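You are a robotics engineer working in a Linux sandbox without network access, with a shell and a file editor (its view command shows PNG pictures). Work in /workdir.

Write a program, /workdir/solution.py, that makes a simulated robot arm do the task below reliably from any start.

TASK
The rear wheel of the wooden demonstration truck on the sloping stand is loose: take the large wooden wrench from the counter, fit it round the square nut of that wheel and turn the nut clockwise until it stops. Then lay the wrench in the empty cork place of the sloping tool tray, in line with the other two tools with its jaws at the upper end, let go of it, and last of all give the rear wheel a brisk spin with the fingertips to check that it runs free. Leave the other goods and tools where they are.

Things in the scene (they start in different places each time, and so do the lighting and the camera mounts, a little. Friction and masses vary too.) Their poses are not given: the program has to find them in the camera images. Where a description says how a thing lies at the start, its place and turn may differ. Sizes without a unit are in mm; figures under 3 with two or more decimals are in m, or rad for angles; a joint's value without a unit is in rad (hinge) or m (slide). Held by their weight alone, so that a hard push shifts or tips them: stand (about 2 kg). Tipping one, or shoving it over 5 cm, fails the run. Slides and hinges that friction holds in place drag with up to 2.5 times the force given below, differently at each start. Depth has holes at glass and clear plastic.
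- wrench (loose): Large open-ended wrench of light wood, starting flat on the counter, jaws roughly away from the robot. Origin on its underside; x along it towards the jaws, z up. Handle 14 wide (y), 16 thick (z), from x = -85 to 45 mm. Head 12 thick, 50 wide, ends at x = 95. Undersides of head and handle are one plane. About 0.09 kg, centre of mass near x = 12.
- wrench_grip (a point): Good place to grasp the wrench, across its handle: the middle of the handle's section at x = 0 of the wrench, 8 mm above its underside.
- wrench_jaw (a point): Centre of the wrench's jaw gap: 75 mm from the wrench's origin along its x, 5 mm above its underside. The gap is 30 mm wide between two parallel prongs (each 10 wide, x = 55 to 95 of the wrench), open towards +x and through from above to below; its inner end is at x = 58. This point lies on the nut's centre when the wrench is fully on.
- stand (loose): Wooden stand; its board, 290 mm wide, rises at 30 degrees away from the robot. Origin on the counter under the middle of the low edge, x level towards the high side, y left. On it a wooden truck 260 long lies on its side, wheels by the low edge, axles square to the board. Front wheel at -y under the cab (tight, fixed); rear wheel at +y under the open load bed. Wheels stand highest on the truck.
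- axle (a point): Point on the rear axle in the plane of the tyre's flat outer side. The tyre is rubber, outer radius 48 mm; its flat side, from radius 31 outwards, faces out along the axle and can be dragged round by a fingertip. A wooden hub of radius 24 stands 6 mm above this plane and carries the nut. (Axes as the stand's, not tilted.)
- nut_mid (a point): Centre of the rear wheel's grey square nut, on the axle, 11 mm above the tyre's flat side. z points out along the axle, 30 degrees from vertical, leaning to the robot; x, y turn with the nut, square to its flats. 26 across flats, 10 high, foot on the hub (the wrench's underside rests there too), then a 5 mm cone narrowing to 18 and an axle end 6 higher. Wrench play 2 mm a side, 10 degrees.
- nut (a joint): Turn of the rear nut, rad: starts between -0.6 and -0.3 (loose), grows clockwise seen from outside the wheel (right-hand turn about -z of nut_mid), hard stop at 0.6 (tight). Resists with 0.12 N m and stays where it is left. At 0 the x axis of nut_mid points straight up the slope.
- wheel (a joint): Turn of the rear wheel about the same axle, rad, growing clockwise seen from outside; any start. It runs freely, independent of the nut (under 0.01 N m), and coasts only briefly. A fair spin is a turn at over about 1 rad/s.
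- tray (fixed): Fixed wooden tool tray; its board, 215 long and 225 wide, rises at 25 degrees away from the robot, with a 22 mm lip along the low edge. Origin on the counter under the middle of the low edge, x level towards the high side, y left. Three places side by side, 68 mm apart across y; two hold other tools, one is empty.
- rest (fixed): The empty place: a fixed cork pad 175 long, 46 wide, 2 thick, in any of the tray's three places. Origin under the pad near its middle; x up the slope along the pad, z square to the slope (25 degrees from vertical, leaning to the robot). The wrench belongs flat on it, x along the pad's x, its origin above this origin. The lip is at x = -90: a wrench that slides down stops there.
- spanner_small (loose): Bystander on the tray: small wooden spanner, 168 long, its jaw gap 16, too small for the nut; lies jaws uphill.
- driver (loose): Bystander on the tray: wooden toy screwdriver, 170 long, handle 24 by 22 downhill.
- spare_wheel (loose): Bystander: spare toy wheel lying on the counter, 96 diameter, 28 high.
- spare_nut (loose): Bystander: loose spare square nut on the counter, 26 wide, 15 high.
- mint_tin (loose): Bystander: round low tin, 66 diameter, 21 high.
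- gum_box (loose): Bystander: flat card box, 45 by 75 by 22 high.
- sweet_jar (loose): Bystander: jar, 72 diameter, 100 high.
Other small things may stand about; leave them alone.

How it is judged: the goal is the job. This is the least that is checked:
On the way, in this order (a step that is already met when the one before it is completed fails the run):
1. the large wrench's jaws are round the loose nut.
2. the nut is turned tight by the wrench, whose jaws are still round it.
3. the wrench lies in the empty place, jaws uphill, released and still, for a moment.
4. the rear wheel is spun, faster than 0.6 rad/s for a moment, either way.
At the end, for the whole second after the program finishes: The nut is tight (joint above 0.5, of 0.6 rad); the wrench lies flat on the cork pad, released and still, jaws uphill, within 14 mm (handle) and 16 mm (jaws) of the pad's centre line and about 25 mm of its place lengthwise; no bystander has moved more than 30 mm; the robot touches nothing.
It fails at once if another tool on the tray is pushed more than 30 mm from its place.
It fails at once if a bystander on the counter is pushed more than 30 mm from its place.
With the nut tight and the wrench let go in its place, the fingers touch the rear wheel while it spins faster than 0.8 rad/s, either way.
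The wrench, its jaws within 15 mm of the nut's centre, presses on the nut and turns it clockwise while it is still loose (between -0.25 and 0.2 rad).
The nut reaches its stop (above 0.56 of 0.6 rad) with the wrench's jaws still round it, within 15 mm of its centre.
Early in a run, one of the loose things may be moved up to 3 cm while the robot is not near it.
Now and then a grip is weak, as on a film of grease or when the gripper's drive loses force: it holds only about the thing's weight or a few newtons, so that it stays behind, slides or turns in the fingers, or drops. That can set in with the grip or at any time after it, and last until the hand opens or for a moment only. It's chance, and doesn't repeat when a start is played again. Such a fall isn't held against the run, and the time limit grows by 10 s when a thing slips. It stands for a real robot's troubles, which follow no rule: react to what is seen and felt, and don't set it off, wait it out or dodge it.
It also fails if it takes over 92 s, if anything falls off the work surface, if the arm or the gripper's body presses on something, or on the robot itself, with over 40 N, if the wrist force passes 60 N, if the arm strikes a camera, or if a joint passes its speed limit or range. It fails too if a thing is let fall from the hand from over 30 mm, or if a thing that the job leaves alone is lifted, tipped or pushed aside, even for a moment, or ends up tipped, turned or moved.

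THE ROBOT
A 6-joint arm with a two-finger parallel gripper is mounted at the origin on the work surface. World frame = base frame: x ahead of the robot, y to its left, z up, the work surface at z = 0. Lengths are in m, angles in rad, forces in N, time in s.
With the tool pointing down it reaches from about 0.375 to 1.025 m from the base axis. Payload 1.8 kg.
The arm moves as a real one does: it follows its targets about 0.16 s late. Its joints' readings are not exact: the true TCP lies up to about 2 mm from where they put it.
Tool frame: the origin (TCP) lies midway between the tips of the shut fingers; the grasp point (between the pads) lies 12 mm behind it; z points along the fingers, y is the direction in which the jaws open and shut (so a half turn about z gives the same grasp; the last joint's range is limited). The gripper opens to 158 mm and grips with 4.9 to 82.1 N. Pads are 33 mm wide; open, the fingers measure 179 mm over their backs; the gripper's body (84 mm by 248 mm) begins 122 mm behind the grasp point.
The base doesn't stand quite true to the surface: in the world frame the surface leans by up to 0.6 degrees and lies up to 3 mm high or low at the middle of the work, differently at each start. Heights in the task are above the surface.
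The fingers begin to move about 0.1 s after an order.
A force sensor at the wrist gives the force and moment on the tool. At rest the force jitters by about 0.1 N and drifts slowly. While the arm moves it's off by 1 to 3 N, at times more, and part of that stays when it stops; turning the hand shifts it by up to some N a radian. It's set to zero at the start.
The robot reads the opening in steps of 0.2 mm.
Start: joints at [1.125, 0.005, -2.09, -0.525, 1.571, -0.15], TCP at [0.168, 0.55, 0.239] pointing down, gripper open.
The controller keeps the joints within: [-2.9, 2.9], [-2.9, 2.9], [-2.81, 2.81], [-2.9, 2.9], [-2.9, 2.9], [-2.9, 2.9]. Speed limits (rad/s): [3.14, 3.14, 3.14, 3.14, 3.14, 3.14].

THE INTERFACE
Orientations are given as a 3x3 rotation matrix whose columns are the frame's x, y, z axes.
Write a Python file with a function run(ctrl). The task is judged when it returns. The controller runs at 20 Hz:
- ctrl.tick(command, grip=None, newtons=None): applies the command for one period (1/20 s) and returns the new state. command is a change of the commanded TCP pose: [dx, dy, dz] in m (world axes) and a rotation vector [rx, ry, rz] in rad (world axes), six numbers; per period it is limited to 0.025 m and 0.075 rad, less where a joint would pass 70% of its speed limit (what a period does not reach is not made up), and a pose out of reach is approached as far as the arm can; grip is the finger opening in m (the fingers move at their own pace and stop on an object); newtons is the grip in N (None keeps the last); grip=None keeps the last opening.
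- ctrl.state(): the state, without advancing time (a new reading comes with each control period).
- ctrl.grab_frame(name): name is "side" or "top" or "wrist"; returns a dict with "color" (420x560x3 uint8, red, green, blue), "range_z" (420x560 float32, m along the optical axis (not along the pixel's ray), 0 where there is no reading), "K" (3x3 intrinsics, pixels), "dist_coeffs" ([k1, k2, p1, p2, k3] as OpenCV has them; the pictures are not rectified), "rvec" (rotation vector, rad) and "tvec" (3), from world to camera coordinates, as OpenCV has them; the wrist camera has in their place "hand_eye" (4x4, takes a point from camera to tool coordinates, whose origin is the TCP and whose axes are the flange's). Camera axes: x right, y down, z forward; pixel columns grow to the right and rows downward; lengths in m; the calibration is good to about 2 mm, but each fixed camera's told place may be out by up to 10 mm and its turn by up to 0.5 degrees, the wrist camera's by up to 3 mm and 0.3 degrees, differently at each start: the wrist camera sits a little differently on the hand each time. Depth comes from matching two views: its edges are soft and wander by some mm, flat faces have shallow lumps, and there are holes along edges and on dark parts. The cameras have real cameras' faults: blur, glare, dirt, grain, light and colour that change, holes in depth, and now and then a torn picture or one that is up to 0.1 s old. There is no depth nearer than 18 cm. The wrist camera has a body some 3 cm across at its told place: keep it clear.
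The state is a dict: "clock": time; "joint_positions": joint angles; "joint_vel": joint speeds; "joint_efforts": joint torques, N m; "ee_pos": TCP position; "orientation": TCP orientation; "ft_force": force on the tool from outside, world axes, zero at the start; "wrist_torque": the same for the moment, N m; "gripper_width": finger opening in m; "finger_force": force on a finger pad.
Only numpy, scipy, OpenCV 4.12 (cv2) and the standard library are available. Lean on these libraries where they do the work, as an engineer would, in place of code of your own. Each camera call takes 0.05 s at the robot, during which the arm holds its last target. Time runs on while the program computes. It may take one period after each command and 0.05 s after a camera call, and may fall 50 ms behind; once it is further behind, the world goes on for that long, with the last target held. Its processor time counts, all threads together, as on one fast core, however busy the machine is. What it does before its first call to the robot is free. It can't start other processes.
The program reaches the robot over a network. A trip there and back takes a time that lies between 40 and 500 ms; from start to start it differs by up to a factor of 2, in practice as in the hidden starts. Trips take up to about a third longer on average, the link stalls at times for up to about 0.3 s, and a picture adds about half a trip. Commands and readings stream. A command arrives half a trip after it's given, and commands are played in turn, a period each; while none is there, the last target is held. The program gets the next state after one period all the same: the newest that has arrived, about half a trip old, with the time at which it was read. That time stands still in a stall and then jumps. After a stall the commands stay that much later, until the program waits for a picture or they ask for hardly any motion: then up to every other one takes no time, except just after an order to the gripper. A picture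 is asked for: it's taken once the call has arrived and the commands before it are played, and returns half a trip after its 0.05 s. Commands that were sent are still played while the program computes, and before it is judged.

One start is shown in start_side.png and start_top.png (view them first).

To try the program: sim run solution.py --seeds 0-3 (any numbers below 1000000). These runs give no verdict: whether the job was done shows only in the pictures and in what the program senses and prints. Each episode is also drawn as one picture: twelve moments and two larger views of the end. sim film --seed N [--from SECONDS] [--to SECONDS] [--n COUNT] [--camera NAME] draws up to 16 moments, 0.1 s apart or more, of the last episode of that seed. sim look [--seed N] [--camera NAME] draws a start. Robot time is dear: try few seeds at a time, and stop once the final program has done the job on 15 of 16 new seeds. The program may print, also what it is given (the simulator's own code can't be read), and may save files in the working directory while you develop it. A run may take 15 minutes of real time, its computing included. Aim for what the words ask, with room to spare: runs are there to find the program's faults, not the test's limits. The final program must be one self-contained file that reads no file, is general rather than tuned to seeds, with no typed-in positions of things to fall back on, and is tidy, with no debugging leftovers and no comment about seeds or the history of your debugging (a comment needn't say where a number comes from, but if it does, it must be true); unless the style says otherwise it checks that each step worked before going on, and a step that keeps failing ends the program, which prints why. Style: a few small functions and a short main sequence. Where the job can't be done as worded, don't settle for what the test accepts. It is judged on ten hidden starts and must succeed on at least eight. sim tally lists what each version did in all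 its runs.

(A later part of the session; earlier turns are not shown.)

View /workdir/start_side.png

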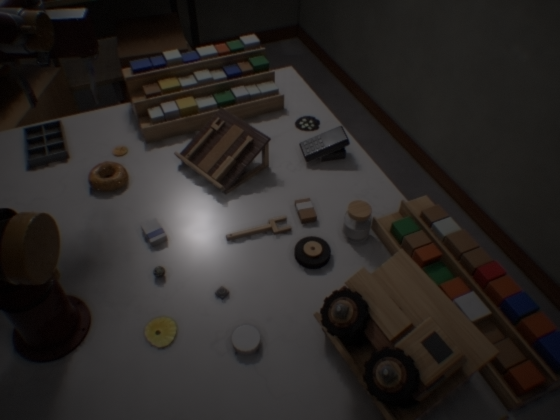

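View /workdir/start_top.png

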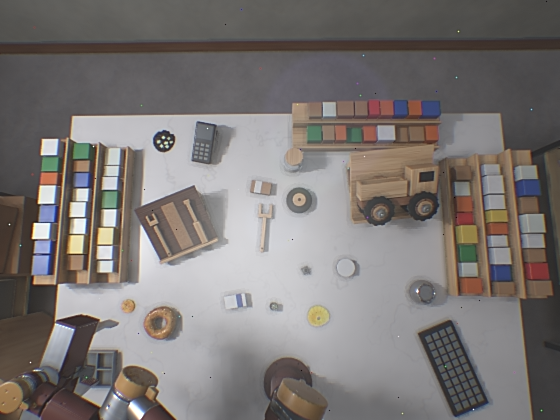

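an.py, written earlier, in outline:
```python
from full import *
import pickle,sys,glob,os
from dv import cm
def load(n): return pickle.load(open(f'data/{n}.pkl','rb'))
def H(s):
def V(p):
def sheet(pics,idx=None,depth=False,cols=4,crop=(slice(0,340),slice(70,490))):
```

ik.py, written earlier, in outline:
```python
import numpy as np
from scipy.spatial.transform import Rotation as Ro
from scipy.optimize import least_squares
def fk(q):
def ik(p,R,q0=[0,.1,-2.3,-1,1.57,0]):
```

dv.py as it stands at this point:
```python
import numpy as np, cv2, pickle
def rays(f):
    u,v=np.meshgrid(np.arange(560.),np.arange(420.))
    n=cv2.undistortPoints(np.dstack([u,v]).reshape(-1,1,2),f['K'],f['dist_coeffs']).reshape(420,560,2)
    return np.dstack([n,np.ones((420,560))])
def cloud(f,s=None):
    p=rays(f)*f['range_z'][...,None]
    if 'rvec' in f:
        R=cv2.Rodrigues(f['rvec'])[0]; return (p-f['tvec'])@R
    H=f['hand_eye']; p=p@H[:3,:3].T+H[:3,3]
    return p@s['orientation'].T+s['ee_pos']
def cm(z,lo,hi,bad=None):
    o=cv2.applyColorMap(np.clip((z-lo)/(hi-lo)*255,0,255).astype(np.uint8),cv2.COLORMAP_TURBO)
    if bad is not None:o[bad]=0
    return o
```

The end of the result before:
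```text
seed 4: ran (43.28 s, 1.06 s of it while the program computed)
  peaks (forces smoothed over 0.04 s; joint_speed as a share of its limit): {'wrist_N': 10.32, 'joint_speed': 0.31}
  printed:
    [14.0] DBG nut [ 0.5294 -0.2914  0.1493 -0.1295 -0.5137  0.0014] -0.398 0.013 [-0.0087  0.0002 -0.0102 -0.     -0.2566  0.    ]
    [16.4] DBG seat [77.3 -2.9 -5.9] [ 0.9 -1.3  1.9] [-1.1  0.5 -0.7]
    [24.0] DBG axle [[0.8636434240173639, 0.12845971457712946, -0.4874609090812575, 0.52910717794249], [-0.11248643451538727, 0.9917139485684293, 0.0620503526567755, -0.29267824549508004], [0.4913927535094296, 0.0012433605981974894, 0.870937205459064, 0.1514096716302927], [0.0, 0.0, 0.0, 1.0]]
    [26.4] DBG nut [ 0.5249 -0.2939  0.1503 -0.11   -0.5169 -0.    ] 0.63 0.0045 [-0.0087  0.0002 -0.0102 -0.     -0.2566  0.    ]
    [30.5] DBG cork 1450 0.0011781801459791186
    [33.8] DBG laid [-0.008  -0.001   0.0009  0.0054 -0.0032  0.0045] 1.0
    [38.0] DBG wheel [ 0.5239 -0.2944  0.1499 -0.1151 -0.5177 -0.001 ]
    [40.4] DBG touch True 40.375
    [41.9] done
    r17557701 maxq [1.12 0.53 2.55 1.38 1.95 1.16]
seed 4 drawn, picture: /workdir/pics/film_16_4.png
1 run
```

```bash
cd /workdir; python3 -c "
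from an import *
pics,log,out=load('r17557701');print([(i,p[2]['clock']) for i,p in enumerate(pics)])
sheet(pics,range(5,13),False)
A=np.array(eval([o for _,o in out if 'axle' in o][0][9:]))
dump(log,15,26,3,A);dump(log,31,33,3)
for c,k,s in log:
  if 39<s['clock']<41.5:print(s['clock'],apply(inv(A),s['ee_pos'])*1e3,A[:3,:3].T@s['ft_force'])
"
```

View /workdir/m.png

```text
[(0, 0.175), (1, 3.0917), (2, 6.1417), (3, 7.85), (4, 10.475), (5, 13.9083), (6, 16.2917), (7, 26.3417), (8, 30.5083), (9, 33.8417), (10, 37.9167), (11, 41.925)]
15.01 a=-0.398 [-0.9  1.4 -1.9] [ 0.36  0.45 -0.09] tau -0.18 60.0 13.7
15.16 a=-0.398 [-0.8  1.3 -1.5] [ 0.35  0.43 -0.08] tau -0.16 60.0 13.7
15.30 a=-0.398 [-0.4  1.6 -1.4] [ 0.36  0.46 -0.08] tau -0.19 60.0 13.7
15.46 a=-0.398 [-0.8  1.6 -0.9] [ 0.36  0.46 -0.09] tau -0.19 60.0 13.7
15.60 a=-0.397 [-0.4  1.2 -1.2] [ 0.25  0.43 -0.1 ] tau -0.18 60.0 13.7
15.76 a=-0.397 [-0.6  0.8 -1.5] [ 0.16  0.44 -0.09] tau -0.14 60.0 13.7
15.91 a=-0.398 [-0.8  0.7 -1.2] [ 0.15  0.48 -0.1 ] tau -0.14 60.0 13.7
15.98 a=-0.398 [-1.   0.9 -0.5] [ 0.2   0.55 -0.1 ] tau -0.16 60.0 13.7
16.51 a=-0.398 [-1.   1.   0.3] [ 0.19  0.52 -0.09] tau -0.15 60.0 13.7
16.66 a=-0.398 [-1.   0.9  0.3] [ 0.2   0.54 -0.12] tau -0.18 60.0 13.7
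16.81 a=-0.398 [-0.5  1.4 -0.7] [ 0.36  0.43 -0.09] tau -0.18 60.0 13.7
16.96 a=-0.393 [-0.3  1.3 -0.6] [ 0.32  0.4  -0.09] tau -0.17 60.0 13.7
17.10 a=-0.359 [-0.9  0.9 -1.4] [ 0.25  0.46 -0.04] tau -0.10 60.0 13.7
17.26 a=-0.309 [-0.5 -0.5 -1.9] [-0.18  0.44 -0.03] tau -0.00 60.0 13.7
17.41 a=-0.258 [-0.2 -0.9 -1.5] [-0.28  0.36 -0.04] tau 0.01 60.0 13.7
17.53 a=-0.214 [-0.2 -0.3 -1.1] [-0.43  0.32  0.01] tau 0.03 60.0 13.7
17.71 a=-0.154 [ 0.3 -1.1 -1.9] [-0.59  0.28  0.16] tau 0.23 60.0 13.7
17.86 a=-0.101 [ 0.3 -1.3 -1.8] [-0.62  0.22  0.17] tau 0.25 60.0 13.7
18.01 a=-0.049 [ 0.7 -1.1 -1.8] [-0.63  0.17  0.17] tau 0.25 60.0 13.7
18.15 a=0.001 [ 0.9 -1.  -1.9] [-0.67  0.12  0.19] tau 0.26 60.0 13.7
18.30 a=0.053 [-0.  -1.7 -2.7] [-0.68  0.05  0.21] tau 0.32 60.0 13.7
18.45 a=0.106 [ 0.5 -0.9 -1.5] [-0.7   0.06  0.21] tau 0.26 60.0 13.7
18.61 a=0.161 [ 0.8 -0.6 -2. ] [-0.72 -0.01  0.22] tau 0.26 60.0 13.7
18.76 a=0.213 [ 1.  -0.5 -2. ] [-0.71 -0.08  0.21] tau 0.24 60.0 13.7
18.91 a=0.266 [ 1.1 -0.5 -2.2] [-0.72 -0.13  0.25] tau 0.28 60.0 13.7
19.05 a=0.315 [ 1.  -0.3 -2.3] [-0.73 -0.13  0.25] tau 0.27 60.0 13.7
19.21 a=0.370 [ 1.2 -0.4 -2. ] [-0.74 -0.21  0.27] tau 0.29 60.0 13.7
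19.35 a=0.420 [ 1.3  0.4 -1.9] [-0.75 -0.26  0.26] tau 0.24 60.0 13.7
19.50 a=0.472 [ 1.4 -0.1 -2.3] [-0.71 -0.3   0.29] tau 0.30 60.0 13.7
19.65 a=0.524 [ 1.5  0.4 -2.5] [-0.72 -0.34  0.3 ] tau 0.27 60.0 13.7
19.79 a=0.574 [ 0.9  0.2 -2.3] [-0.69 -0.35  0.28] tau 0.27 60.0 13.7
19.95 a=0.626 [ 0.9  0.7 -2.5] [-0.69 -0.28  0.29] tau 0.25 60.0 13.7
20.11 a=0.653 [ 0.7  1.5 -1.7] [-0.54 -0.24  0.31] tau 0.21 60.0 13.7
20.26 a=0.667 [ 0.4  2.5 -1.5] [-0.3  -0.15  0.29] tau 0.13 60.0 13.7
20.41 a=0.679 [ 0.1  3.4 -1.6] [-0.07 -0.05  0.31] tau 0.08 60.0 13.7
20.52 a=0.687 [-0.2  3.8 -1.5] [0.08 0.02 0.33] tau 0.08 60.0 13.7
20.71 a=0.700 [-0.6  4.4 -1.4] [0.29 0.1  0.31] tau 0.02 60.0 13.7
20.86 a=0.711 [-1.1  5.2 -1.3] [0.4  0.26 0.31] tau -0.03 60.0 13.7
21.00 a=0.721 [-1.8  5.1 -0.6] [0.43 0.37 0.3 ] tau -0.03 60.0 13.7
21.16 a=0.733 [-1.   5.1  0. ] [0.48 0.16 0.32] tau -0.01 60.0 13.7
21.30 a=0.743 [-0.1  5.6 -0.5] [ 0.55 -0.05  0.3 ] tau -0.07 60.0 13.7
21.43 a=0.752 [-0.1  5.5 -0.2] [ 0.53 -0.11  0.3 ] tau -0.06 60.0 13.7
21.60 a=0.764 [ 0.8  5.5 -0.4] [ 0.58 -0.33  0.32] tau -0.04 60.0 13.7
21.76 a=0.775 [ 1.   5.4 -0. ] [ 0.54 -0.42  0.31] tau -0.05 60.0 13.7
21.91 a=0.786 [ 1.7  5.4 -0.4] [ 0.54 -0.6   0.31] tau -0.05 60.0 13.7
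22.06 a=0.796 [ 1.6  5.7 -0.1] [ 0.52 -0.63  0.32] tau -0.06 60.0 13.7
22.20 a=0.806 [1.9 5.6 1.5] [ 0.54 -0.68  0.32] tau -0.05 60.0 13.7
22.35 a=0.817 [1.6 5.7 2.4] [ 0.52 -0.56  0.31] tau -0.06 60.0 13.7
22.50 a=0.827 [1.9 5.8 2.2] [ 0.56 -0.68  0.32] tau -0.06 60.0 13.7
22.66 a=0.838 [1.8 5.5 2.6] [ 0.58 -0.7   0.39] tau 0.03 60.1 13.7
22.80 a=0.848 [1.6 5.4 3.3] [ 0.55 -0.66  0.49] tau 0.13 60.1 13.7
22.96 a=0.858 [1.6 5.5 3.1] [ 0.55 -0.6   0.55] tau 0.18 60.1 13.7
23.11 a=0.868 [1.  5.4 3.8] [ 0.54 -0.5   0.6 ] tau 0.24 60.1 13.7
23.25 a=0.878 [0.6 5.3 4.5] [ 0.51 -0.41  0.64] tau 0.29 60.1 13.7
23.38 a=0.886 [0.4 4.5 4.8] [ 0.49 -0.22  0.74] tau 0.44 60.2 13.7
23.54 a=0.891 [-0.   5.2  5. ] [ 0.52 -0.23  0.64] tau 0.29 60.1 13.7
23.71 a=0.892 [0.  5.2 5. ] [ 0.52 -0.23  0.65] tau 0.30 60.1 13.7
23.84 a=0.892 [-0.   5.3  5. ] [ 0.52 -0.23  0.65] tau 0.29 60.1 13.7
24.01 a=0.892 [-0.   5.3  5. ] [ 0.53 -0.24  0.63] tau 0.28 60.1 13.7
24.14 a=0.892 [0.  5.3 5. ] [ 0.51 -0.24  0.65] tau 0.30 60.1 13.7
24.30 a=0.884 [-0.2  5.1  5.6] [ 0.44 -0.14  0.4 ] tau 0.06 60.1 13.7
24.43 a=0.839 [1.5 7.  0.5] [ 0.83 -0.47  0.24] tau -0.23 60.1 13.7
24.60 a=0.753 [-0.7  7.5  6.1] [0.95 0.04 0.17] tau -0.34 60.0 13.7
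24.76 a=0.677 [1.3 7.5 5.9] [ 0.91 -0.16  0.18] tau -0.33 60.0 13.7
24.90 a=0.644 [1.2 6.5 5.5] [ 0.84 -0.25  0.14] tau -0.30 60.0 13.7
25.06 a=0.634 [-0.4  4.4 -2.6] [0.35 0.05 0.16] tau -0.16 60.0 13.7
25.20 a=0.628 [-1.3  1.6 -1.9] [-0.56  0.29  0.14] tau 0.02 60.0 13.7
25.36 a=0.622 [-1.3  1.4 -1.4] [-0.57  0.31  0.16] tau 0.06 60.0 13.7
25.51 a=0.621 [-1.2  0.7 -0.9] [-0.56  0.31  0.14] tau 0.09 60.0 13.7
25.66 a=0.619 [-0.1  0.9 -2.4] [-0.55  0.13  0.14] tau 0.08 60.0 13.7
25.80 a=0.611 [-1.8  0.7 -1.4] [-0.57  0.34  0.15] tau 0.10 60.0 13.7
25.96 a=0.602 [-1.4  1.3 -0.8] [-0.51  0.44  0.14] tau 0.03 60.0 13.7
31.05 [503.286 349.644 104.231] [-0.1  1.3 -1.5] [-0.049  0.353 -0.019] 60.0 13.7
31.21 [503.658 349.824  99.615] [-0.1  1.  -1.3] [-0.059  0.347  0.018] 60.0 13.7
31.35 [504.021 349.988  94.399] [-0.3  1.  -1.5] [-0.081  0.354 -0.028] 60.0 13.7
31.48 [506.257 351.105  90.633] [-0.2  1.1 -1.7] [-0.073  0.328  0.011] 60.0 13.7
31.66 [510.013 351.299  85.97 ] [-0.8  1.3 -1.3] [-0.077  0.346 -0.016] 60.0 13.7
31.81 [512.45  350.79   82.433] [-0.3  1.2 -1.7] [-0.084  0.354 -0.   ] 60.0 13.7
31.95 [513.917 350.472  80.111] [ 0.2  0.9 -1.7] [-0.079  0.348  0.006] 60.0 13.7
32.09 [514.476 350.454  79.294] [-0.2  1.  -1.5] [-0.08   0.337 -0.014] 60.0 13.7
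32.24 [514.624 350.674  79.337] [-0.6  1.2 -1.4] [-0.088  0.376  0.002] 2.5 14.0
32.39 [515.14  350.903  79.835] [-0.   1.1 -0.6] [-0.065  0.299 -0.009] 0.0 37.4
32.55 [515.116 351.043  79.886] [-0.2  1.1 -0.5] [-0.067  0.274 -0.011] 0.0 39.9
32.71 [515.103 351.047  79.87 ] [-0.   1.3 -0.4] [-0.075  0.283  0.008] 0.0 40.0
32.86 [514.652 350.618  80.669] [-0.5  1.1 -2.4] [-0.06   0.339 -0.011] 0.0 40.0
39.0333 [-41.274  40.047  12.541] [-0.585  1.498 -0.663]
39.0917 [-41.213  39.943  11.793] [-0.805  2.345  2.626]
39.1333 [-41.048  40.     11.587] [-1.423  3.042  4.878]
39.1917 [-40.872  40.079  11.439] [-1.592  3.443  6.   ]
39.2333 [-40.734  40.058  11.38 ] [-1.488  3.234  5.336]
39.2917 [-40.661  40.006  11.321] [-1.734  3.289  5.127]
39.3417 [-40.473  39.993  11.271] [-1.751  3.445  4.67 ]
39.3833 [-40.225  39.981  11.234] [-1.612  3.227  4.398]
39.4417 [-40.052  39.946  11.188] [-1.853  3.594  4.045]
39.4833 [-39.947  39.925  11.163] [-1.828  3.652  3.833]
39.525 [-39.838  39.909  11.142] [-1.853  3.602  3.69 ]
39.5583 [-39.77   39.889  11.126] [-1.849  3.882  3.677]
39.6417 [-39.609  39.689  10.993] [-1.78   4.133  3.3  ]
39.6917 [-39.397  39.471  10.866] [-1.7    3.795  3.501]
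39.7417 [-39.251  39.28   10.718] [-2.027  3.909  3.487]
39.7833 [-39.19   39.105  10.578] [-2.036  4.076  3.685]
39.8417 [-39.09   38.862  10.378] [-1.918  3.874  3.974]
39.8917 [-38.974  38.679  10.204] [-1.95   3.791  4.139]
39.9417 [-38.88   38.507  10.027] [-1.771  3.643  4.482]
39.9917 [-38.801  38.326   9.848] [-1.59   3.332  4.765]
40.0417 [-38.738  38.164   9.66 ] [-1.604  3.424  5.103]
40.0917 [-38.678  37.997   9.475] [-1.472  3.169  5.461]
40.1333 [-38.599  37.912   9.31 ] [-1.465  2.733  5.646]
40.1667 [-38.441  37.934   9.188] [-1.287  2.864  5.873]
40.1917 [-38.329  37.944   9.09 ] [-1.323  2.863  6.207]
40.1917 [-38.329  37.944   9.09 ] [-1.323  2.863  6.207]
40.3417 [-38.01   37.709   8.486] [-0.835  2.228  7.125]
40.375 [-37.916  37.666   8.352] [-0.683  2.374  7.169]
40.4417 [-37.795  37.552   8.122] [-0.677  2.096  7.253]
40.4917 [-37.732  37.505   7.981] [-0.746  1.879  7.283]
40.5417 [-37.622  37.465   7.827] [-0.769  2.078  7.545]
40.5917 [-37.541  37.38    7.649] [-0.565  2.177  7.644]
40.6417 [-37.465  37.295   7.458] [-0.608  2.12   7.889]
40.6917 [-37.061  37.353   7.202] [-2.011  2.171  7.733]
40.7417 [-34.891  38.067   6.696] [-3.582  3.421  5.018]
40.7917 [-30.915  39.081   6.141] [-3.685  3.981  2.285]
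40.8417 [-25.346  39.142   5.953] [-3.168  3.222  1.451]
40.8917 [-17.964  39.15    6.033] [-1.765  3.153  0.357]
40.9333 [-11.427  38.728   6.657] [-0.074  1.542 -1.483]
40.9917 [-3.219 38.152  9.141] [ 0.282  0.592 -0.39 ]
41.0417 [ 2.014 38.639 12.406] [ 0.74   1.952 -2.1  ]
41.0917 [ 5.97 38.46 17.31] [-0.278  2.002 -0.054]
41.1417 [ 8.271 38.373 21.95 ] [ 2.244  0.799 -0.043]
41.1833 [ 7.207 39.354 25.647] [ 0.779  1.163 -0.823]
41.2333 [ 4.129 40.487 30.774] [ 2.59  2.06 -0.9 ]
41.2833 [-2.371 40.001 36.374] [ 1.501  0.916 -0.151]
41.3417 [-11.899  40.127  42.389] [ 0.722  1.002 -0.107]
41.3833 [-18.572  40.291  46.505] [-0.946  1.495 -0.097]
41.4167 [-23.111  40.159  49.467] [-1.407  1.502  0.536]
41.4833 [-29.521  39.926  53.804] [-0.982  1.328  0.432]
```

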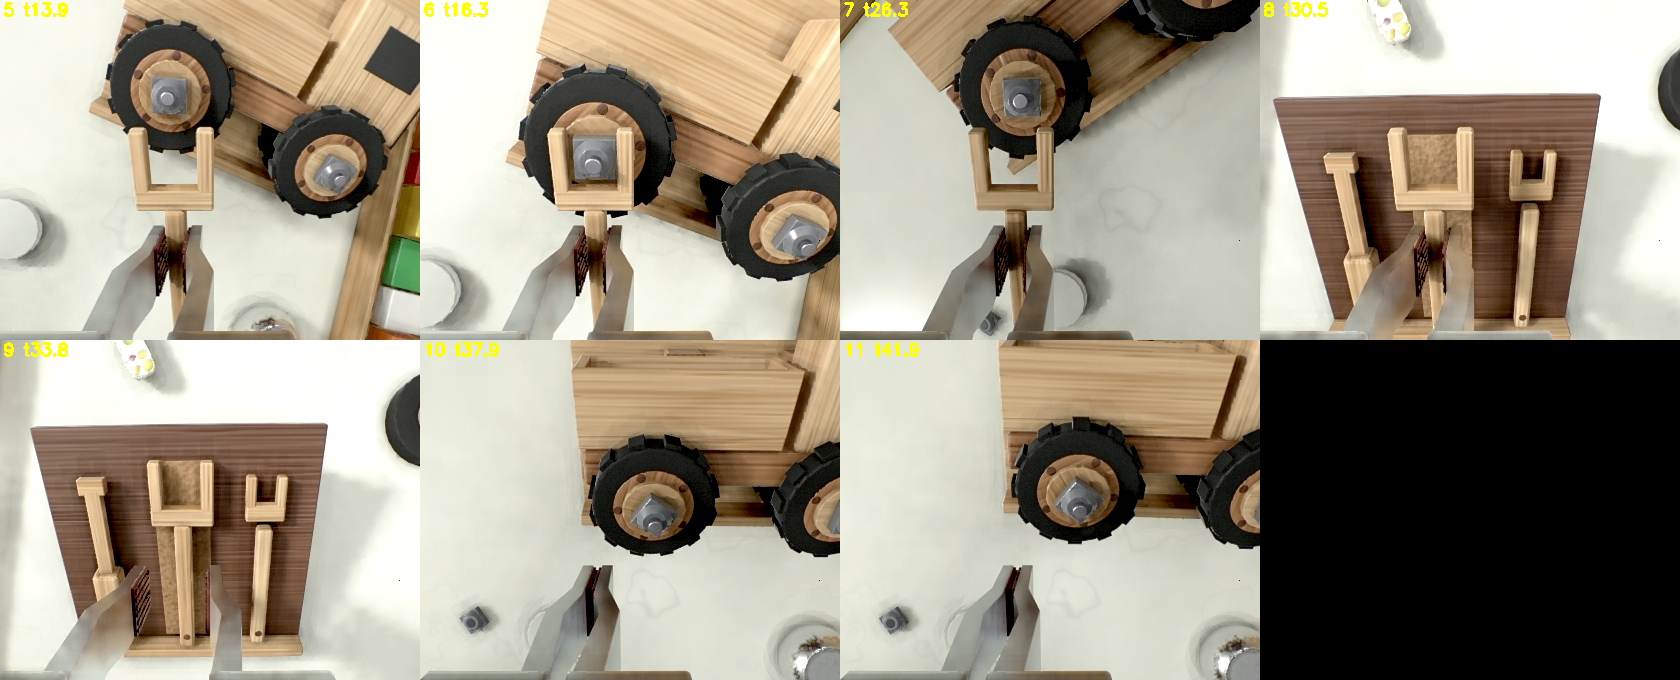

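```bash
cd /workdir; python3 -c "
from an import *
pics,log,out=load('r17557701')
A=np.array(eval([o for _,o in out if 'axle' in o][0][9:]))
G=DOWN@pose(-.0087,0.0002,-.0102,0,-.2566)
# true commanded pose, integrated from the nominal start
import ik
p,R,_=ik.fk([1.125, 0.005, -2.09, -0.525, 1.571, -0.15]);C=[]
for c,k,s in log:
    p=p+c[:3];R=Rotation.from_rotvec(c[3:]).as_matrix()@R;T=np.eye(4);T[:3,:3]=R;T[:3,3]=p;C.append(T)
for n,f,s,i in pics[1:]:
    print(s['clock'],(s['ee_pos']-C[i-1][:3,3])*1e3,Rotation.from_matrix(s['orientation']@C[i-1][:3,:3].T).as_rotvec()*1e3,abs(s['joint_vel']).max())
for i,(c,k,s) in enumerate(log):
  if 13<s['clock']<25.5 and i%3==0:
    W=inv(A)@H(s)@G;Wc=inv(A)@C[i]@G;print('%.2f %.3f'%(s['clock'],-coords(W)[3]),apply(W,np.array([.076,0,0]))*1e3,apply(Wc,np.array([.076,0,0]))*1e3,(A[:3,:3].T@s['ft_force']).round(1),s['joint_positions'],s['joint_vel'].round(2))
"
```

```text
3.0917 [ 0.98 -0.08  0.6 ] [ 1.4  -0.61 -0.27] 0.007099528666905032
6.1417 [1.17 0.07 0.53] [ 0.65 -0.58  0.49] 0.011174135107760622
7.85 [ 0.73 -0.65 -0.46] [-0.02  0.82  0.06] 0.003442081915296159
10.475 [ 0.11 -0.11 -0.99] [ 1.19  1.41 -0.52] 0.005174439969750048
13.9083 [ 0.87 -1.43  1.84] [-3.53 -0.48 -0.5 ] 0.023339742420542486
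16.2917 [ 0.5  -0.67 -0.27] [-1.01  0.65 -0.38] 0.0024443328590194836
26.3417 [ 0.85 -0.35 -0.5 ] [ 1.41 -0.06  0.21] 0.0019818374444207512
30.5083 [ 1.4  -0.13  0.63] [ 0.54 -0.29 -0.29] 0.010475864920702996
33.8417 [ 0.46 -0.41 -0.88] [-0.19  1.33  0.1 ] 0.0022628495378976456
37.9167 [ 1.2  -0.8   0.83] [-0.65 -0.    0.27] 0.01618653409870522
41.925 [ 0.99 -0.59 -0.44] [-0.54  0.67  0.14] 0.005336633952261994
13.03 -0.422 [ 17.01   7.38 120.04] [ -6.22 -15.01 102.56] [-1.4  0.5 -0.7] [-0.81 -0.21 -2.45 -0.93  1.63 -1.06] [-0.5  -0.   -0.14 -0.3   0.29 -0.57]
13.18 -0.438 [ 11.65 -10.71 126.23] [-21.28 -15.05  75.87] [-1.4  0.7 -0.2] [-0.87 -0.21 -2.47 -0.98  1.66 -1.13] [-0.24  0.09 -0.11 -0.41  0.16 -0.28]
13.32 -0.446 [  2.76 -17.76 113.05] [-24.43 -15.06  70.29] [-1.2  1.1  0.8] [-0.89 -0.17 -2.49 -1.06  1.67 -1.15] [-0.05  0.5  -0.26 -0.72  0.05 -0.06]
13.47 -0.444 [-13.77 -18.01  86.84] [-24.43 -15.06  70.29] [-1.6  0.9 -2.7] [-0.89 -0.09 -2.53 -1.17  1.68 -1.15] [-0.01  0.45 -0.18 -0.55  0.01 -0.01]
13.63 -0.444 [-19.6  -17.72  75.94] [-24.43 -15.06  70.29] [-1.3  1.4 -1.6] [-0.89 -0.05 -2.54 -1.22  1.68 -1.16] [ 0.    0.1  -0.02 -0.19  0.03 -0.  ]
14.10 -0.442 [-23.77 -15.73  70.04] [-22.2  -13.26  67.35] [-1.1  1.2 -1.4] [-0.89 -0.03 -2.55 -1.24  1.68 -1.16] [-0.    0.01 -0.   -0.01  0.   -0.  ]
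14.26 -0.442 [-24.03 -15.68  69.41] [-13.7   -6.37  56.1 ] [-0.9  1.1 -0.9] [-0.89 -0.03 -2.55 -1.24  1.68 -1.16] [ 0.    0.04  0.   -0.02  0.   -0.  ]
14.41 -0.426 [-23.96 -11.72  62.68] [-5.11  0.6  44.72] [-1.7  1.  -1.6] [-0.88 -0.01 -2.55 -1.25  1.68 -1.13] [ 0.17  0.18  0.07 -0.04  0.01  0.24]
14.53 -0.414 [-15.63  -7.2   54.33] [-2.69  2.56 35.48] [-0.1  0.3 -0.6] [-0.85  0.01 -2.53 -1.25  1.68 -1.1 ] [ 0.22  0.22  0.14 -0.07 -0.01  0.28]
14.71 -0.401 [-5.61  0.09 42.62] [-2.69  2.56 27.09] [-1.2  1.9 -1.5] [-0.82  0.05 -2.51 -1.27  1.67 -1.06] [ 0.13  0.2   0.08 -0.12 -0.02  0.16]
14.86 -0.398 [-3.08  2.07 33.16] [-2.69  2.56 25.76] [-0.9  1.  -1.8] [-0.81  0.08 -2.51 -1.29  1.67 -1.04] [ 0.06  0.22  0.03 -0.18 -0.01  0.07]
15.01 -0.396 [-3.57  2.6  26.37] [-2.69  2.56 22.38] [-1.3  0.9 -1.9] [-0.8   0.1  -2.51 -1.31  1.67 -1.04] [ 0.02  0.08  0.01 -0.08 -0.01  0.02]
15.16 -0.397 [-2.24  2.13 24.6 ] [-2.69  2.56 17.47] [-1.2  0.9 -1.5] [-0.8   0.11 -2.5  -1.32  1.67 -1.03] [ 0.01  0.07  0.01 -0.07 -0.    0.01]
15.30 -0.397 [-2.18  2.08 21.27] [-2.69  2.56 12.32] [-1.   1.4 -1.4] [-0.8   0.12 -2.5  -1.33  1.67 -1.03] [ 0.02  0.11  0.01 -0.09 -0.01  0.02]
15.46 -0.397 [-2.38  2.11 15.99] [-2.69  2.56  8.24] [-1.3  1.2 -0.9] [-0.8   0.14 -2.5  -1.35  1.66 -1.03] [ 0.02  0.12  0.02 -0.11 -0.    0.02]
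15.60 -0.397 [-2.41  1.95 11.3 ] [-2.69  2.56  6.52] [-0.9  1.  -1.2] [-0.79  0.16 -2.5  -1.36  1.66 -1.02] [ 0.02  0.11  0.02 -0.1  -0.01  0.02]
15.76 -0.397 [-2.5   1.92  7.35] [-2.69  2.56  6.52] [-0.8  0.5 -1.5] [-0.79  0.18 -2.5  -1.37  1.66 -1.02] [ 0.01  0.06  0.01 -0.05 -0.    0.01]
15.91 -0.397 [-2.46  1.94  6.03] [-2.69  2.56  6.52] [-1.   0.3 -1.2] [-0.79  0.18 -2.49 -1.38  1.66 -1.02] [ 0.    0.01  0.   -0.01 -0.    0.  ]
15.98 -0.397 [-2.44  1.92  5.97] [-2.69  2.56  6.52] [-1.3  0.4 -0.5] [-0.79  0.18 -2.49 -1.38  1.66 -1.02] [ 0.    0.    0.   -0.01  0.    0.  ]
16.51 -0.397 [-2.33  1.96  5.9 ] [-2.23  1.83  7.48] [-1.3  0.5  0.3] [-0.79  0.18 -2.49 -1.38  1.66 -1.02] [-0.  0.  0.  0. -0.  0.]
16.66 -0.397 [-2.33  1.96  5.9 ] [-1.76  1.11  8.45] [-1.3  0.5  0.3] [-0.79  0.18 -2.49 -1.38  1.66 -1.02] [ 0. -0.  0. -0.  0. -0.]
16.81 -0.398 [-1.43  1.91  6.02] [-1.77  1.1   8.45] [-1.   1.2 -0.7] [-0.79  0.18 -2.49 -1.38  1.66 -1.02] [-0.    0.    0.01  0.01 -0.    0.  ]
16.96 -0.392 [-1.9   1.98  6.06] [-1.78  1.1   8.45] [-0.8  1.1 -0.6] [-0.79  0.18 -2.49 -1.37  1.66 -1.02] [ 0.   -0.04  0.    0.1   0.    0.19]
17.10 -0.358 [-1.71  2.26  6.61] [-1.79  1.1   8.45] [-1.1  0.5 -1.4] [-0.79  0.17 -2.49 -1.36  1.67 -0.98] [-0.   -0.05  0.01  0.11  0.05  0.26]
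17.26 -0.308 [-0.75  2.17  7.33] [-1.8   1.1   8.45] [-0.3 -0.6 -1.9] [-0.79  0.16 -2.49 -1.34  1.67 -0.94] [-0.   -0.05  0.01  0.12  0.05  0.31]
17.41 -0.257 [-0.23  1.79  7.74] [-1.81  1.1   8.45] [ 0.  -0.9 -1.5] [-0.79  0.15 -2.49 -1.32  1.68 -0.89] [-0.01 -0.05  0.01  0.12  0.05  0.32]
17.53 -0.214 [-0.1   1.4   7.92] [-1.82  1.1   8.45] [-0.1 -0.4 -1.1] [-0.79  0.15 -2.49 -1.31  1.69 -0.85] [-0.01 -0.04  0.01  0.12  0.06  0.32]
17.71 -0.153 [-0.04  1.12  8.06] [-1.83  1.1   8.45] [ 0.5 -1.  -1.9] [-0.79  0.14 -2.49 -1.29  1.7  -0.79] [-0.01 -0.04  0.01  0.11  0.07  0.33]
17.86 -0.101 [-0.04  1.14  8.06] [-1.84  1.1   8.45] [ 0.4 -1.3 -1.8] [-0.79  0.14 -2.48 -1.27  1.71 -0.74] [-0.01 -0.04  0.01  0.11  0.07  0.32]
18.01 -0.049 [-0.08  1.15  8.07] [-1.85  1.1   8.45] [ 0.8 -1.1 -1.8] [-0.8   0.13 -2.48 -1.25  1.72 -0.7 ] [-0.01 -0.04  0.01  0.1   0.07  0.32]
18.15 0.001 [-0.1   1.17  8.07] [-1.86  1.11  8.45] [ 0.9 -1.  -1.9] [-0.8   0.12 -2.48 -1.24  1.73 -0.65] [-0.01 -0.03  0.01  0.1   0.07  0.32]
18.30 0.053 [-0.1   1.19  8.08] [-1.88  1.11  8.45] [-0.1 -1.7 -2.7] [-0.8   0.12 -2.48 -1.23  1.74 -0.6 ] [-0.01 -0.03  0.01  0.09  0.07  0.32]
18.45 0.106 [-0.14  1.2   8.08] [-1.89  1.11  8.45] [ 0.4 -0.9 -1.5] [-0.8   0.12 -2.48 -1.21  1.75 -0.55] [-0.01 -0.03  0.01  0.08  0.08  0.32]
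18.61 0.161 [-0.15  1.22  8.09] [-1.9   1.12  8.45] [ 0.7 -0.8 -2. ] [-0.8   0.11 -2.48 -1.2   1.77 -0.5 ] [-0.01 -0.03  0.01  0.08  0.08  0.32]
18.76 0.213 [-0.14  1.24  8.1 ] [-1.91  1.12  8.45] [ 0.9 -0.7 -2. ] [-0.8   0.11 -2.48 -1.19  1.78 -0.46] [-0.01 -0.02  0.    0.07  0.08  0.32]
18.91 0.266 [-0.15  1.26  8.1 ] [-1.92  1.13  8.45] [ 1.  -0.8 -2.2] [-0.8   0.1  -2.48 -1.18  1.79 -0.41] [-0.01 -0.02  0.    0.06  0.08  0.32]
19.05 0.315 [-0.18  1.28  8.1 ] [-1.92  1.13  8.45] [ 0.9 -0.6 -2.3] [-0.8   0.1  -2.48 -1.17  1.8  -0.36] [-0.01 -0.02  0.    0.06  0.09  0.32]
19.21 0.371 [-0.19  1.3   8.1 ] [-1.93  1.14  8.45] [ 1.  -0.8 -2. ] [-0.81  0.1  -2.48 -1.16  1.82 -0.31] [-0.01 -0.02  0.    0.05  0.09  0.32]
19.35 0.420 [-0.18  1.32  8.11] [-1.94  1.15  8.45] [ 1.4 -0.2 -1.9] [-0.81  0.1  -2.48 -1.16  1.83 -0.27] [-0.01 -0.01  0.    0.04  0.09  0.32]
19.50 0.472 [-0.18  1.34  8.11] [-1.95  1.15  8.45] [ 1.2 -0.7 -2.3] [-0.81  0.09 -2.48 -1.15  1.84 -0.22] [-0.01 -0.01  0.    0.03  0.09  0.33]
19.65 0.525 [-0.17  1.35  8.11] [-1.96  1.16  8.45] [ 1.5 -0.4 -2.5] [-0.81  0.09 -2.48 -1.15  1.85 -0.17] [-0.01 -0.01 -0.    0.02  0.09  0.32]
19.79 0.574 [-0.17  1.37  8.1 ] [-1.96  1.16  8.45] [ 0.9 -0.3 -2.3] [-0.81  0.09 -2.48 -1.14  1.87 -0.12] [-0.01 -0.01 -0.    0.02  0.09  0.32]
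19.95 0.626 [-0.15  1.39  8.09] [-1.96  1.17  8.45] [ 1.1 -0.  -2.5] [-0.81  0.09 -2.48 -1.14  1.88 -0.07] [-0.01 -0.    0.    0.01  0.08  0.24]
20.11 0.654 [-0.16  1.38  8.05] [-1.97  1.17  8.45] [ 1.4  0.8 -1.7] [-0.81  0.09 -2.48 -1.14  1.89 -0.05] [-0.01 -0.    0.    0.    0.04  0.1 ]
20.26 0.669 [-0.18  1.34  8.05] [-1.97  1.17  8.45] [ 1.8  1.7 -1.5] [-0.82  0.09 -2.48 -1.14  1.9  -0.04] [-0.01 -0.    0.    0.    0.03  0.07]
20.41 0.680 [-0.2   1.3   8.05] [-1.97  1.17  8.45] [ 2.2  2.6 -1.6] [-0.82  0.09 -2.48 -1.14  1.9  -0.03] [-0.    0.   -0.    0.    0.02  0.07]
20.52 0.689 [-0.22  1.28  8.05] [-1.97  1.17  8.45] [ 2.3  3.1 -1.5] [-0.82  0.09 -2.48 -1.14  1.9  -0.02] [-0.    0.    0.    0.    0.02  0.07]
20.71 0.702 [-0.25  1.24  8.06] [-1.97  1.17  8.45] [ 2.4  3.7 -1.4] [-0.82  0.09 -2.48 -1.14  1.9  -0.01] [-0.   -0.   -0.    0.    0.02  0.07]
20.86 0.712 [-0.31  1.14  8.07] [-1.97  1.18  8.45] [ 2.5  4.7 -1.3] [-0.82  0.09 -2.48 -1.14  1.91  0.  ] [-0.   -0.   -0.   -0.    0.    0.07]
21.00 0.723 [-0.49  0.87  8.12] [-1.97  1.18  8.45] [ 2.   5.  -0.6] [-0.82  0.09 -2.48 -1.14  1.91  0.01] [-0.    0.    0.    0.    0.02  0.07]
21.16 0.734 [-0.72  0.64  8.2 ] [-1.98  1.18  8.45] [2.7 4.4 0. ] [-0.82  0.09 -2.48 -1.14  1.91  0.02] [-0.    0.   -0.   -0.    0.01  0.07]
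21.30 0.744 [-0.77  0.62  8.23] [-1.98  1.18  8.45] [ 3.7  4.2 -0.5] [-0.82  0.09 -2.48 -1.14  1.91  0.03] [-0.   -0.   -0.   -0.    0.02  0.06]
21.43 0.753 [-0.95  0.51  8.27] [-1.98  1.18  8.45] [ 3.7  4.1 -0.2] [-0.82  0.09 -2.48 -1.14  1.92  0.04] [-0.    0.   -0.    0.    0.01  0.07]
21.60 0.765 [-0.99  0.51  8.31] [-1.98  1.19  8.45] [ 4.4  3.4 -0.4] [-0.82  0.09 -2.48 -1.14  1.92  0.05] [-0.    0.   -0.   -0.    0.02  0.07]
21.76 0.776 [-1.15  0.46  8.34] [-1.98  1.19  8.45] [ 4.5  3.2 -0. ] [-0.82  0.09 -2.48 -1.14  1.92  0.06] [-0.    0.   -0.   -0.    0.02  0.07]
21.91 0.787 [-1.16  0.49  8.37] [-1.98  1.19  8.45] [ 5.   2.7 -0.4] [-0.82  0.09 -2.48 -1.14  1.92  0.07] [-0.   -0.   -0.    0.    0.02  0.07]
22.06 0.797 [-1.31  0.48  8.4 ] [-1.98  1.19  8.45] [ 5.2  2.8 -0.1] [-0.82  0.09 -2.48 -1.14  1.93  0.08] [ 0.   -0.   -0.   -0.    0.02  0.07]
22.20 0.807 [-1.34  0.52  8.23] [-1.98  1.19  8.45] [5.4 2.5 1.5] [-0.82  0.09 -2.48 -1.14  1.93  0.09] [-0.    0.01 -0.   -0.    0.02  0.07]
22.35 0.818 [-1.35  0.54  8.09] [-1.99  1.19  8.45] [5.3 2.8 2.4] [-0.82  0.09 -2.48 -1.14  1.93  0.1 ] [ 0.    0.01 -0.   -0.    0.02  0.07]
22.50 0.828 [-1.4   0.6   7.94] [-1.99  1.2   8.45] [5.5 2.5 2.2] [-0.82  0.09 -2.48 -1.14  1.93  0.11] [-0.    0.   -0.   -0.    0.02  0.06]
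22.66 0.839 [-1.48  0.66  7.85] [-1.99  1.2   8.45] [5.3 2.4 2.6] [-0.82  0.09 -2.48 -1.14  1.94  0.12] [-0.    0.   -0.   -0.01  0.01  0.06]
22.80 0.848 [-1.56  0.71  7.81] [-1.99  1.2   8.45] [5.1 2.3 3.3] [-0.82  0.09 -2.48 -1.15  1.94  0.13] [-0.    0.   -0.   -0.    0.02  0.06]
22.96 0.859 [-1.64  0.76  7.78] [-1.99  1.2   8.45] [5.2 2.4 3.1] [-0.82  0.09 -2.48 -1.15  1.94  0.14] [-0.    0.   -0.   -0.01  0.01  0.06]
23.11 0.869 [-1.74  0.83  7.75] [-1.99  1.2   8.45] [4.7 2.7 3.8] [-0.82  0.09 -2.48 -1.15  1.94  0.15] [-0.    0.   -0.   -0.01  0.01  0.06]
23.25 0.879 [-1.83  0.94  7.71] [-1.99  1.2   8.45] [4.5 2.9 4.5] [-0.82  0.09 -2.48 -1.15  1.95  0.16] [-0.    0.   -0.   -0.    0.02  0.06]
23.38 0.887 [-1.87  0.95  7.69] [-1.99  1.2   8.45] [3.8 2.5 4.8] [-0.82  0.1  -2.48 -1.15  1.95  0.17] [-0.    0.   -0.    0.01  0.06  0.11]
23.54 0.892 [-1.94  1.12  7.65] [-1.99  1.2   8.45] [4.1 3.3 5. ] [-0.82  0.1  -2.48 -1.15  1.95  0.17] [ 0.   -0.    0.    0.    0.    0.01]
23.71 0.893 [-1.95  1.12  7.65] [-1.99  1.2   8.45] [4.1 3.2 5. ] [-0.82  0.1  -2.48 -1.15  1.95  0.17] [ 0.  0. -0. -0. -0.  0.]
23.84 0.893 [-1.95  1.13  7.65] [-1.99  1.2   8.45] [4.1 3.3 5. ] [-0.82  0.1  -2.48 -1.15  1.95  0.17] [-0.  0.  0. -0. -0.  0.]
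24.01 0.893 [-1.95  1.12  7.65] [-1.96  1.18  8.44] [4.1 3.4 5. ] [-0.82  0.1  -2.48 -1.15  1.95  0.17] [ 0.  0.  0.  0.  0. -0.]
24.14 0.893 [-1.95  1.13  7.65] [-1.68  0.94  8.3 ] [4.1 3.3 5. ] [-0.82  0.1  -2.48 -1.15  1.95  0.17] [-0.  0.  0. -0. -0.  0.]
24.30 0.885 [-1.83  1.21  7.63] [-1.52  0.82  8.23] [3.8 3.4 5.6] [-0.82  0.1  -2.48 -1.15  1.95  0.17] [-0.    0.   -0.    0.   -0.03 -0.2 ]
24.43 0.840 [-2.14  1.36  7.13] [-1.72  0.99  8.33] [6.2 3.6 0.5] [-0.82  0.1  -2.48 -1.15  1.94  0.12] [ 0.   -0.    0.01  0.05 -0.1  -0.44]
24.60 0.755 [-4.    1.06  6.4 ] [-1.95  1.16  8.45] [4.6 6.  6.1] [-0.82  0.1  -2.48 -1.14  1.92  0.04] [-0.01  0.   -0.    0.   -0.12 -0.55]
24.76 0.678 [-4.59  0.27  6.41] [-1.96  1.16 10.25] [5.7 5.  5.9] [-0.82  0.1  -2.48 -1.14  1.9  -0.04] [-0.   -0.   -0.   -0.   -0.1  -0.36]
24.90 0.645 [-4.95  0.03  6.41] [-1.96  1.16 17.84] [4.8 4.5 5.5] [-0.82  0.1  -2.48 -1.14  1.89 -0.07] [ 0.   -0.   -0.    0.   -0.03 -0.11]
25.06 0.635 [-7.2   0.62  7.3 ] [-1.96  1.16 27.73] [ 2.3  3.7 -2.6] [-0.82  0.09 -2.48 -1.13  1.88 -0.08] [-0.01 -0.12 -0.01  0.19 -0.08 -0.06]
25.20 0.628 [-7.19  0.74 14.68] [-1.96  1.16 35.88] [-0.1  2.1 -1.9] [-0.82  0.06 -2.48 -1.1   1.88 -0.09] [-0.01 -0.25  0.    0.2   0.03 -0.06]
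25.36 0.622 [-4.23  0.98 26.41] [-1.96  1.16 38.45] [-0.2  1.9 -1.4] [-0.83  0.02 -2.48 -1.07  1.88 -0.1 ] [-0.04 -0.23 -0.    0.22  0.03 -0.05]
```

```bash
cd /workdir; cat > t3.py <<'E'
from an import *
import dv
fr=[]
for i in range(13):
    d=pickle.load(open(f'data/a{i}.pkl','rb'));fr.append((d['wrist'],.158))
b=pickle.load(open('data/b868630.pkl','rb'))[0];pics=load('r17557701')[0]
fr2=[(b[n][0],b[n][1]['gripper_width']) for n in('pre','open','tray')]+[(pics[i][1],pics[i][2]['gripper_width']) for i in(1,2,3)]
ims=[]
for f,w in fr2+fr[:4]:
    p=(dv.rays(f)*f['range_z'][...,None])[f['range_z']>0];p=apply(f['hand_eye'],p)
    p=p[(abs(p[:,0])<.03)&(p[:,2]<.015)&(abs(abs(p[:,1])-w/2-.005)<.015)]
    im=np.zeros((420,660,3),np.uint8)
    for x,y,z in p*1e3:
        c=(0,255,0) if y>0 else (0,128,255)
        cv2.circle(im,(int(180+x*6),int(300+z*6)),1,c,-1);cv2.circle(im,(int(480+(abs(y)-w*500)*6),int(300+z*6)),1,c,-1)
    cv2.line(im,(0,300),(660,300),(255,255,255));cv2.line(im,(279,0),(279,420),(255,255,255));cv2.line(im,(480,0),(480,420),(255,255,255))
    ims.append(im[60:,60:])
cv2.imwrite('m.png',np.vstack([np.hstack(ims[i:i+3]) for i in range(0,9,3)]))
E
python3 t3.py
```

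View /workdir/m.png

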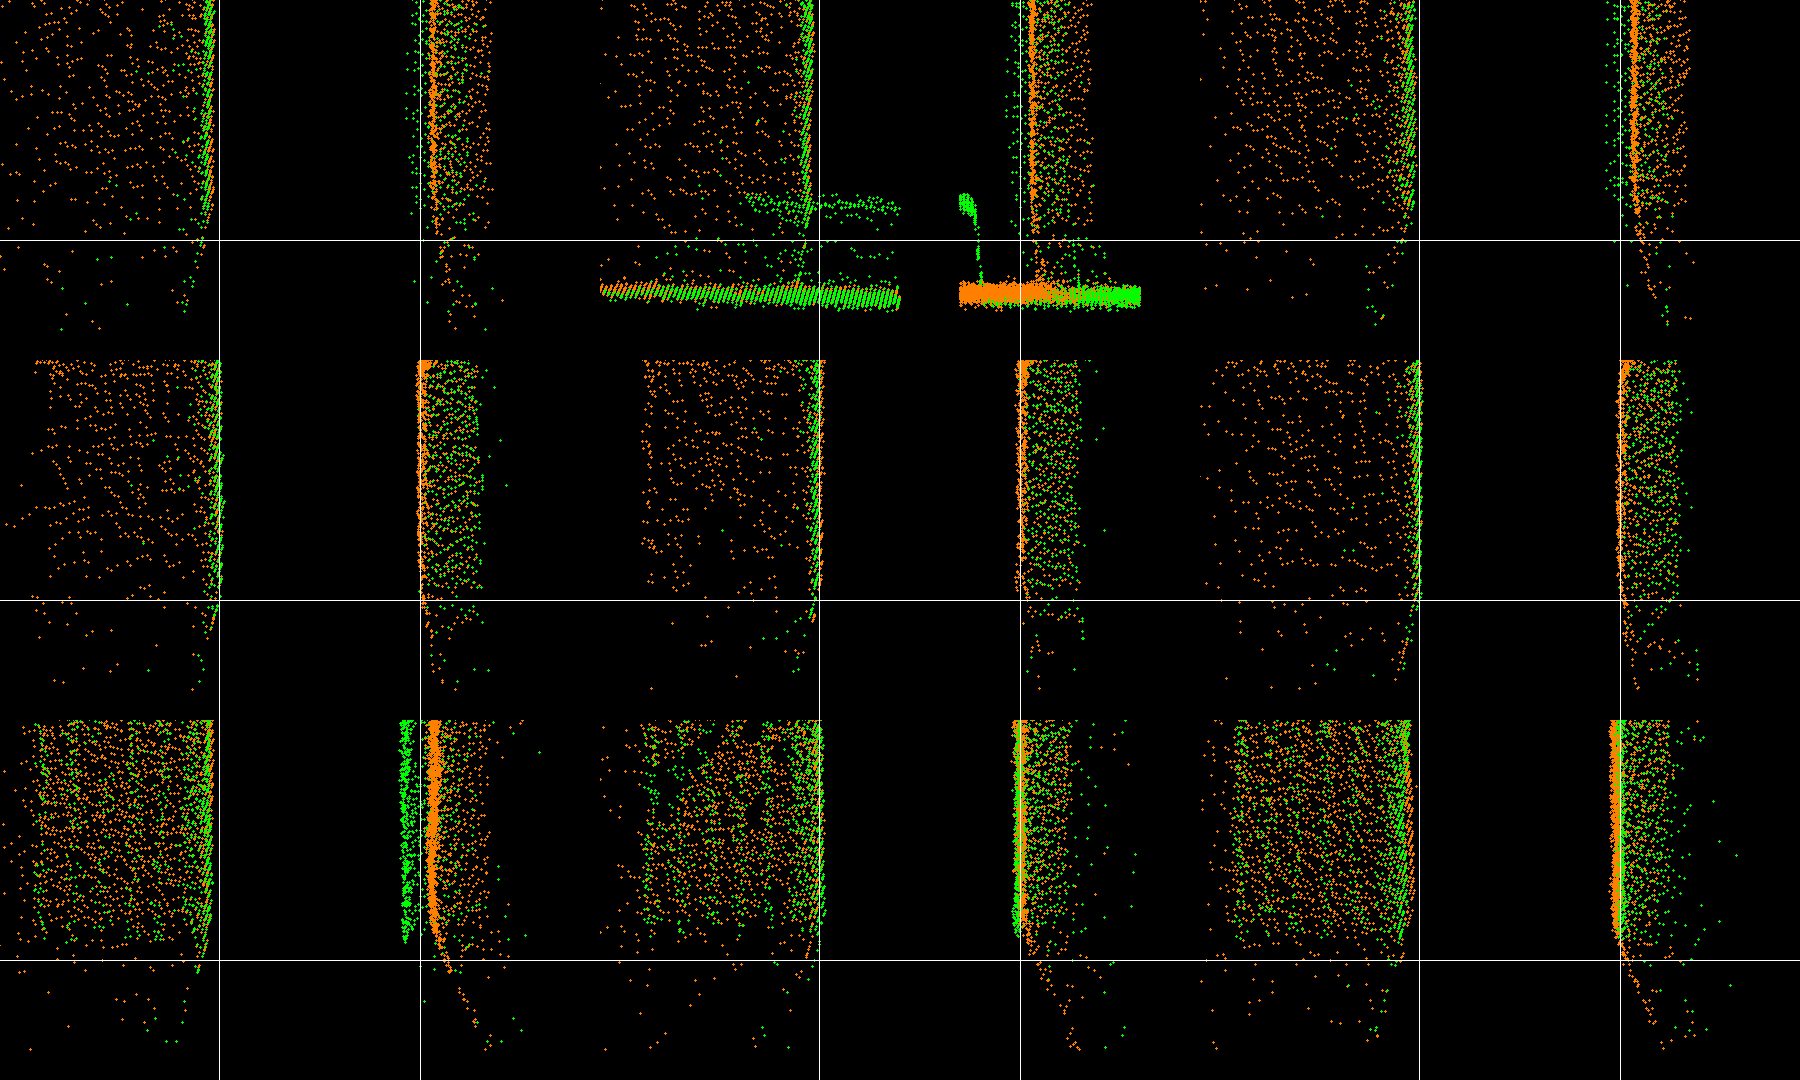

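```bash
cd /workdir; cat > t3.py <<'E'
from an import *
import dv
fr=[]
for i in range(13):
    d=pickle.load(open(f'data/a{i}.pkl','rb'));fr.append((d['wrist'],.158))
b=pickle.load(open('data/b868630.pkl','rb'))[0];pics=load('r17557701')[0];pics2=load('r17384557')[0]
fr2=[(b[n][0],b[n][1]['gripper_width']) for n in('pre','wrench','tray')]+[(P[i][1],P[i][2]['gripper_width']) for P in (pics,pics2) for i in(1,2,3)]
o=[]
for f,w in fr+fr2:
    p=(dv.rays(f)*f['range_z'][...,None])[f['range_z']>0];p=apply(f['hand_eye'],p)
    p=p[(abs(p[:,0])<.03)&(p[:,2]<.008)&(p[:,2]>-.033)&(abs(abs(p[:,1])-w/2-.005)<.012)]
    x,y,z=p.T;m=z<-.012
    front=np.percentile(x[m],85);inner=np.median(y[m&(y<0)&(abs(x)<.009)])+w/2
    F=x>front-.003
    # tip: last ray (angle in the x-z plane) that still meets the fingers, cut with the front face
    e=f['hand_eye'][:3,3];t=(x-e[0])/(z-e[2]);tip=np.percentile(t[F],99.5)
    o.append(np.array([front,inner,np.percentile(z[F],97),np.percentile(z[F],90),e[2]+(front-e[0])/tip,-.02+.013*(z[F]>-.02).sum()/(z[F]<-.02).sum()])*1e3);print(o[-1],F.sum(),f['hand_eye'][:3,3]*1e3)
print(np.mean(o[:13],0),np.std(o[:13],0))
E
python3 t3.py
```

```text
[14.447 -2.171 -2.14  -6.386 -2.787 -5.588] 563 [  83.897   23.759 -227.443]
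[16.243 -0.162 -3.173 -7.752 -1.631 -7.282] 548 [  83.897   23.759 -227.443]
[13.964  0.562 -3.3   -7.47  -1.474 -7.78 ] 582 [  83.896   23.758 -227.443]
[16.127 -0.487 -0.393 -4.111  1.195 -3.327] 614 [  83.897   23.758 -227.443]
[18.051  0.528 -2.294 -6.596 -0.471 -7.195] 528 [  83.896   23.758 -227.443]
[15.806  1.045 -3.553 -8.766 -4.905 -7.422] 545 [  83.897   23.759 -227.443]
[15.621 -1.183 -2.387 -6.518 -1.941 -6.709] 542 [  83.898   23.758 -227.443]
[15.143 -1.633 -0.262 -7.081 -0.567 -5.31 ] 590 [  83.897   23.757 -227.443]
[15.655  0.61  -1.658 -5.753 -2.087 -5.074] 580 [  83.895   23.758 -227.443]
[14.189 -2.307 -0.756 -5.413 -1.95  -6.956] 587 [  83.897   23.759 -227.443]
[13.703  1.363 -2.895 -6.275 -0.584 -7.535] 619 [  83.897   23.756 -227.443]
[16.828 -0.494 -1.893 -8.295 -3.747 -7.051] 505 [  83.897   23.76  -227.443]
[15.613  0.861 -2.503 -6.764 -1.945 -5.248] 602 [  83.895   23.757 -227.444]
[15.005 -2.177 -0.111 -6.211 -2.141 -5.267] 448 [  83.897   23.759 -227.443]
[15.162 -2.331 -2.449 -7.062 -2.685 -6.645] 446 [  83.897   23.759 -227.443]
[15.155 -2.317 -2.76  -6.947 -2.552 -6.884] 452 [  83.897   23.759 -227.443]
[16.471 -0.107  1.791 -3.517  0.228 -2.987] 531 [  83.897   23.758 -227.443]
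[16.521 -0.337  1.532 -4.019 -0.006 -3.348] 479 [  83.897   23.758 -227.443]
[16.51  -0.119  1.146 -3.544  0.1   -1.676] 506 [  83.897   23.758 -227.443]
[16.499 -0.221  1.128 -3.8    0.071 -4.355] 509 [  83.897   23.758 -227.443]
[16.73  -0.293  0.613 -3.81  -0.646 -0.828] 490 [  83.897   23.758 -227.443]
[16.603 -0.075  1.96  -2.814 -0.213 -3.522] 517 [  83.897   23.758 -227.443]
[15.491 -0.267 -2.093 -6.706 -1.761 -6.344] [1.174 1.188 1.036 1.185 1.478 1.265]
```

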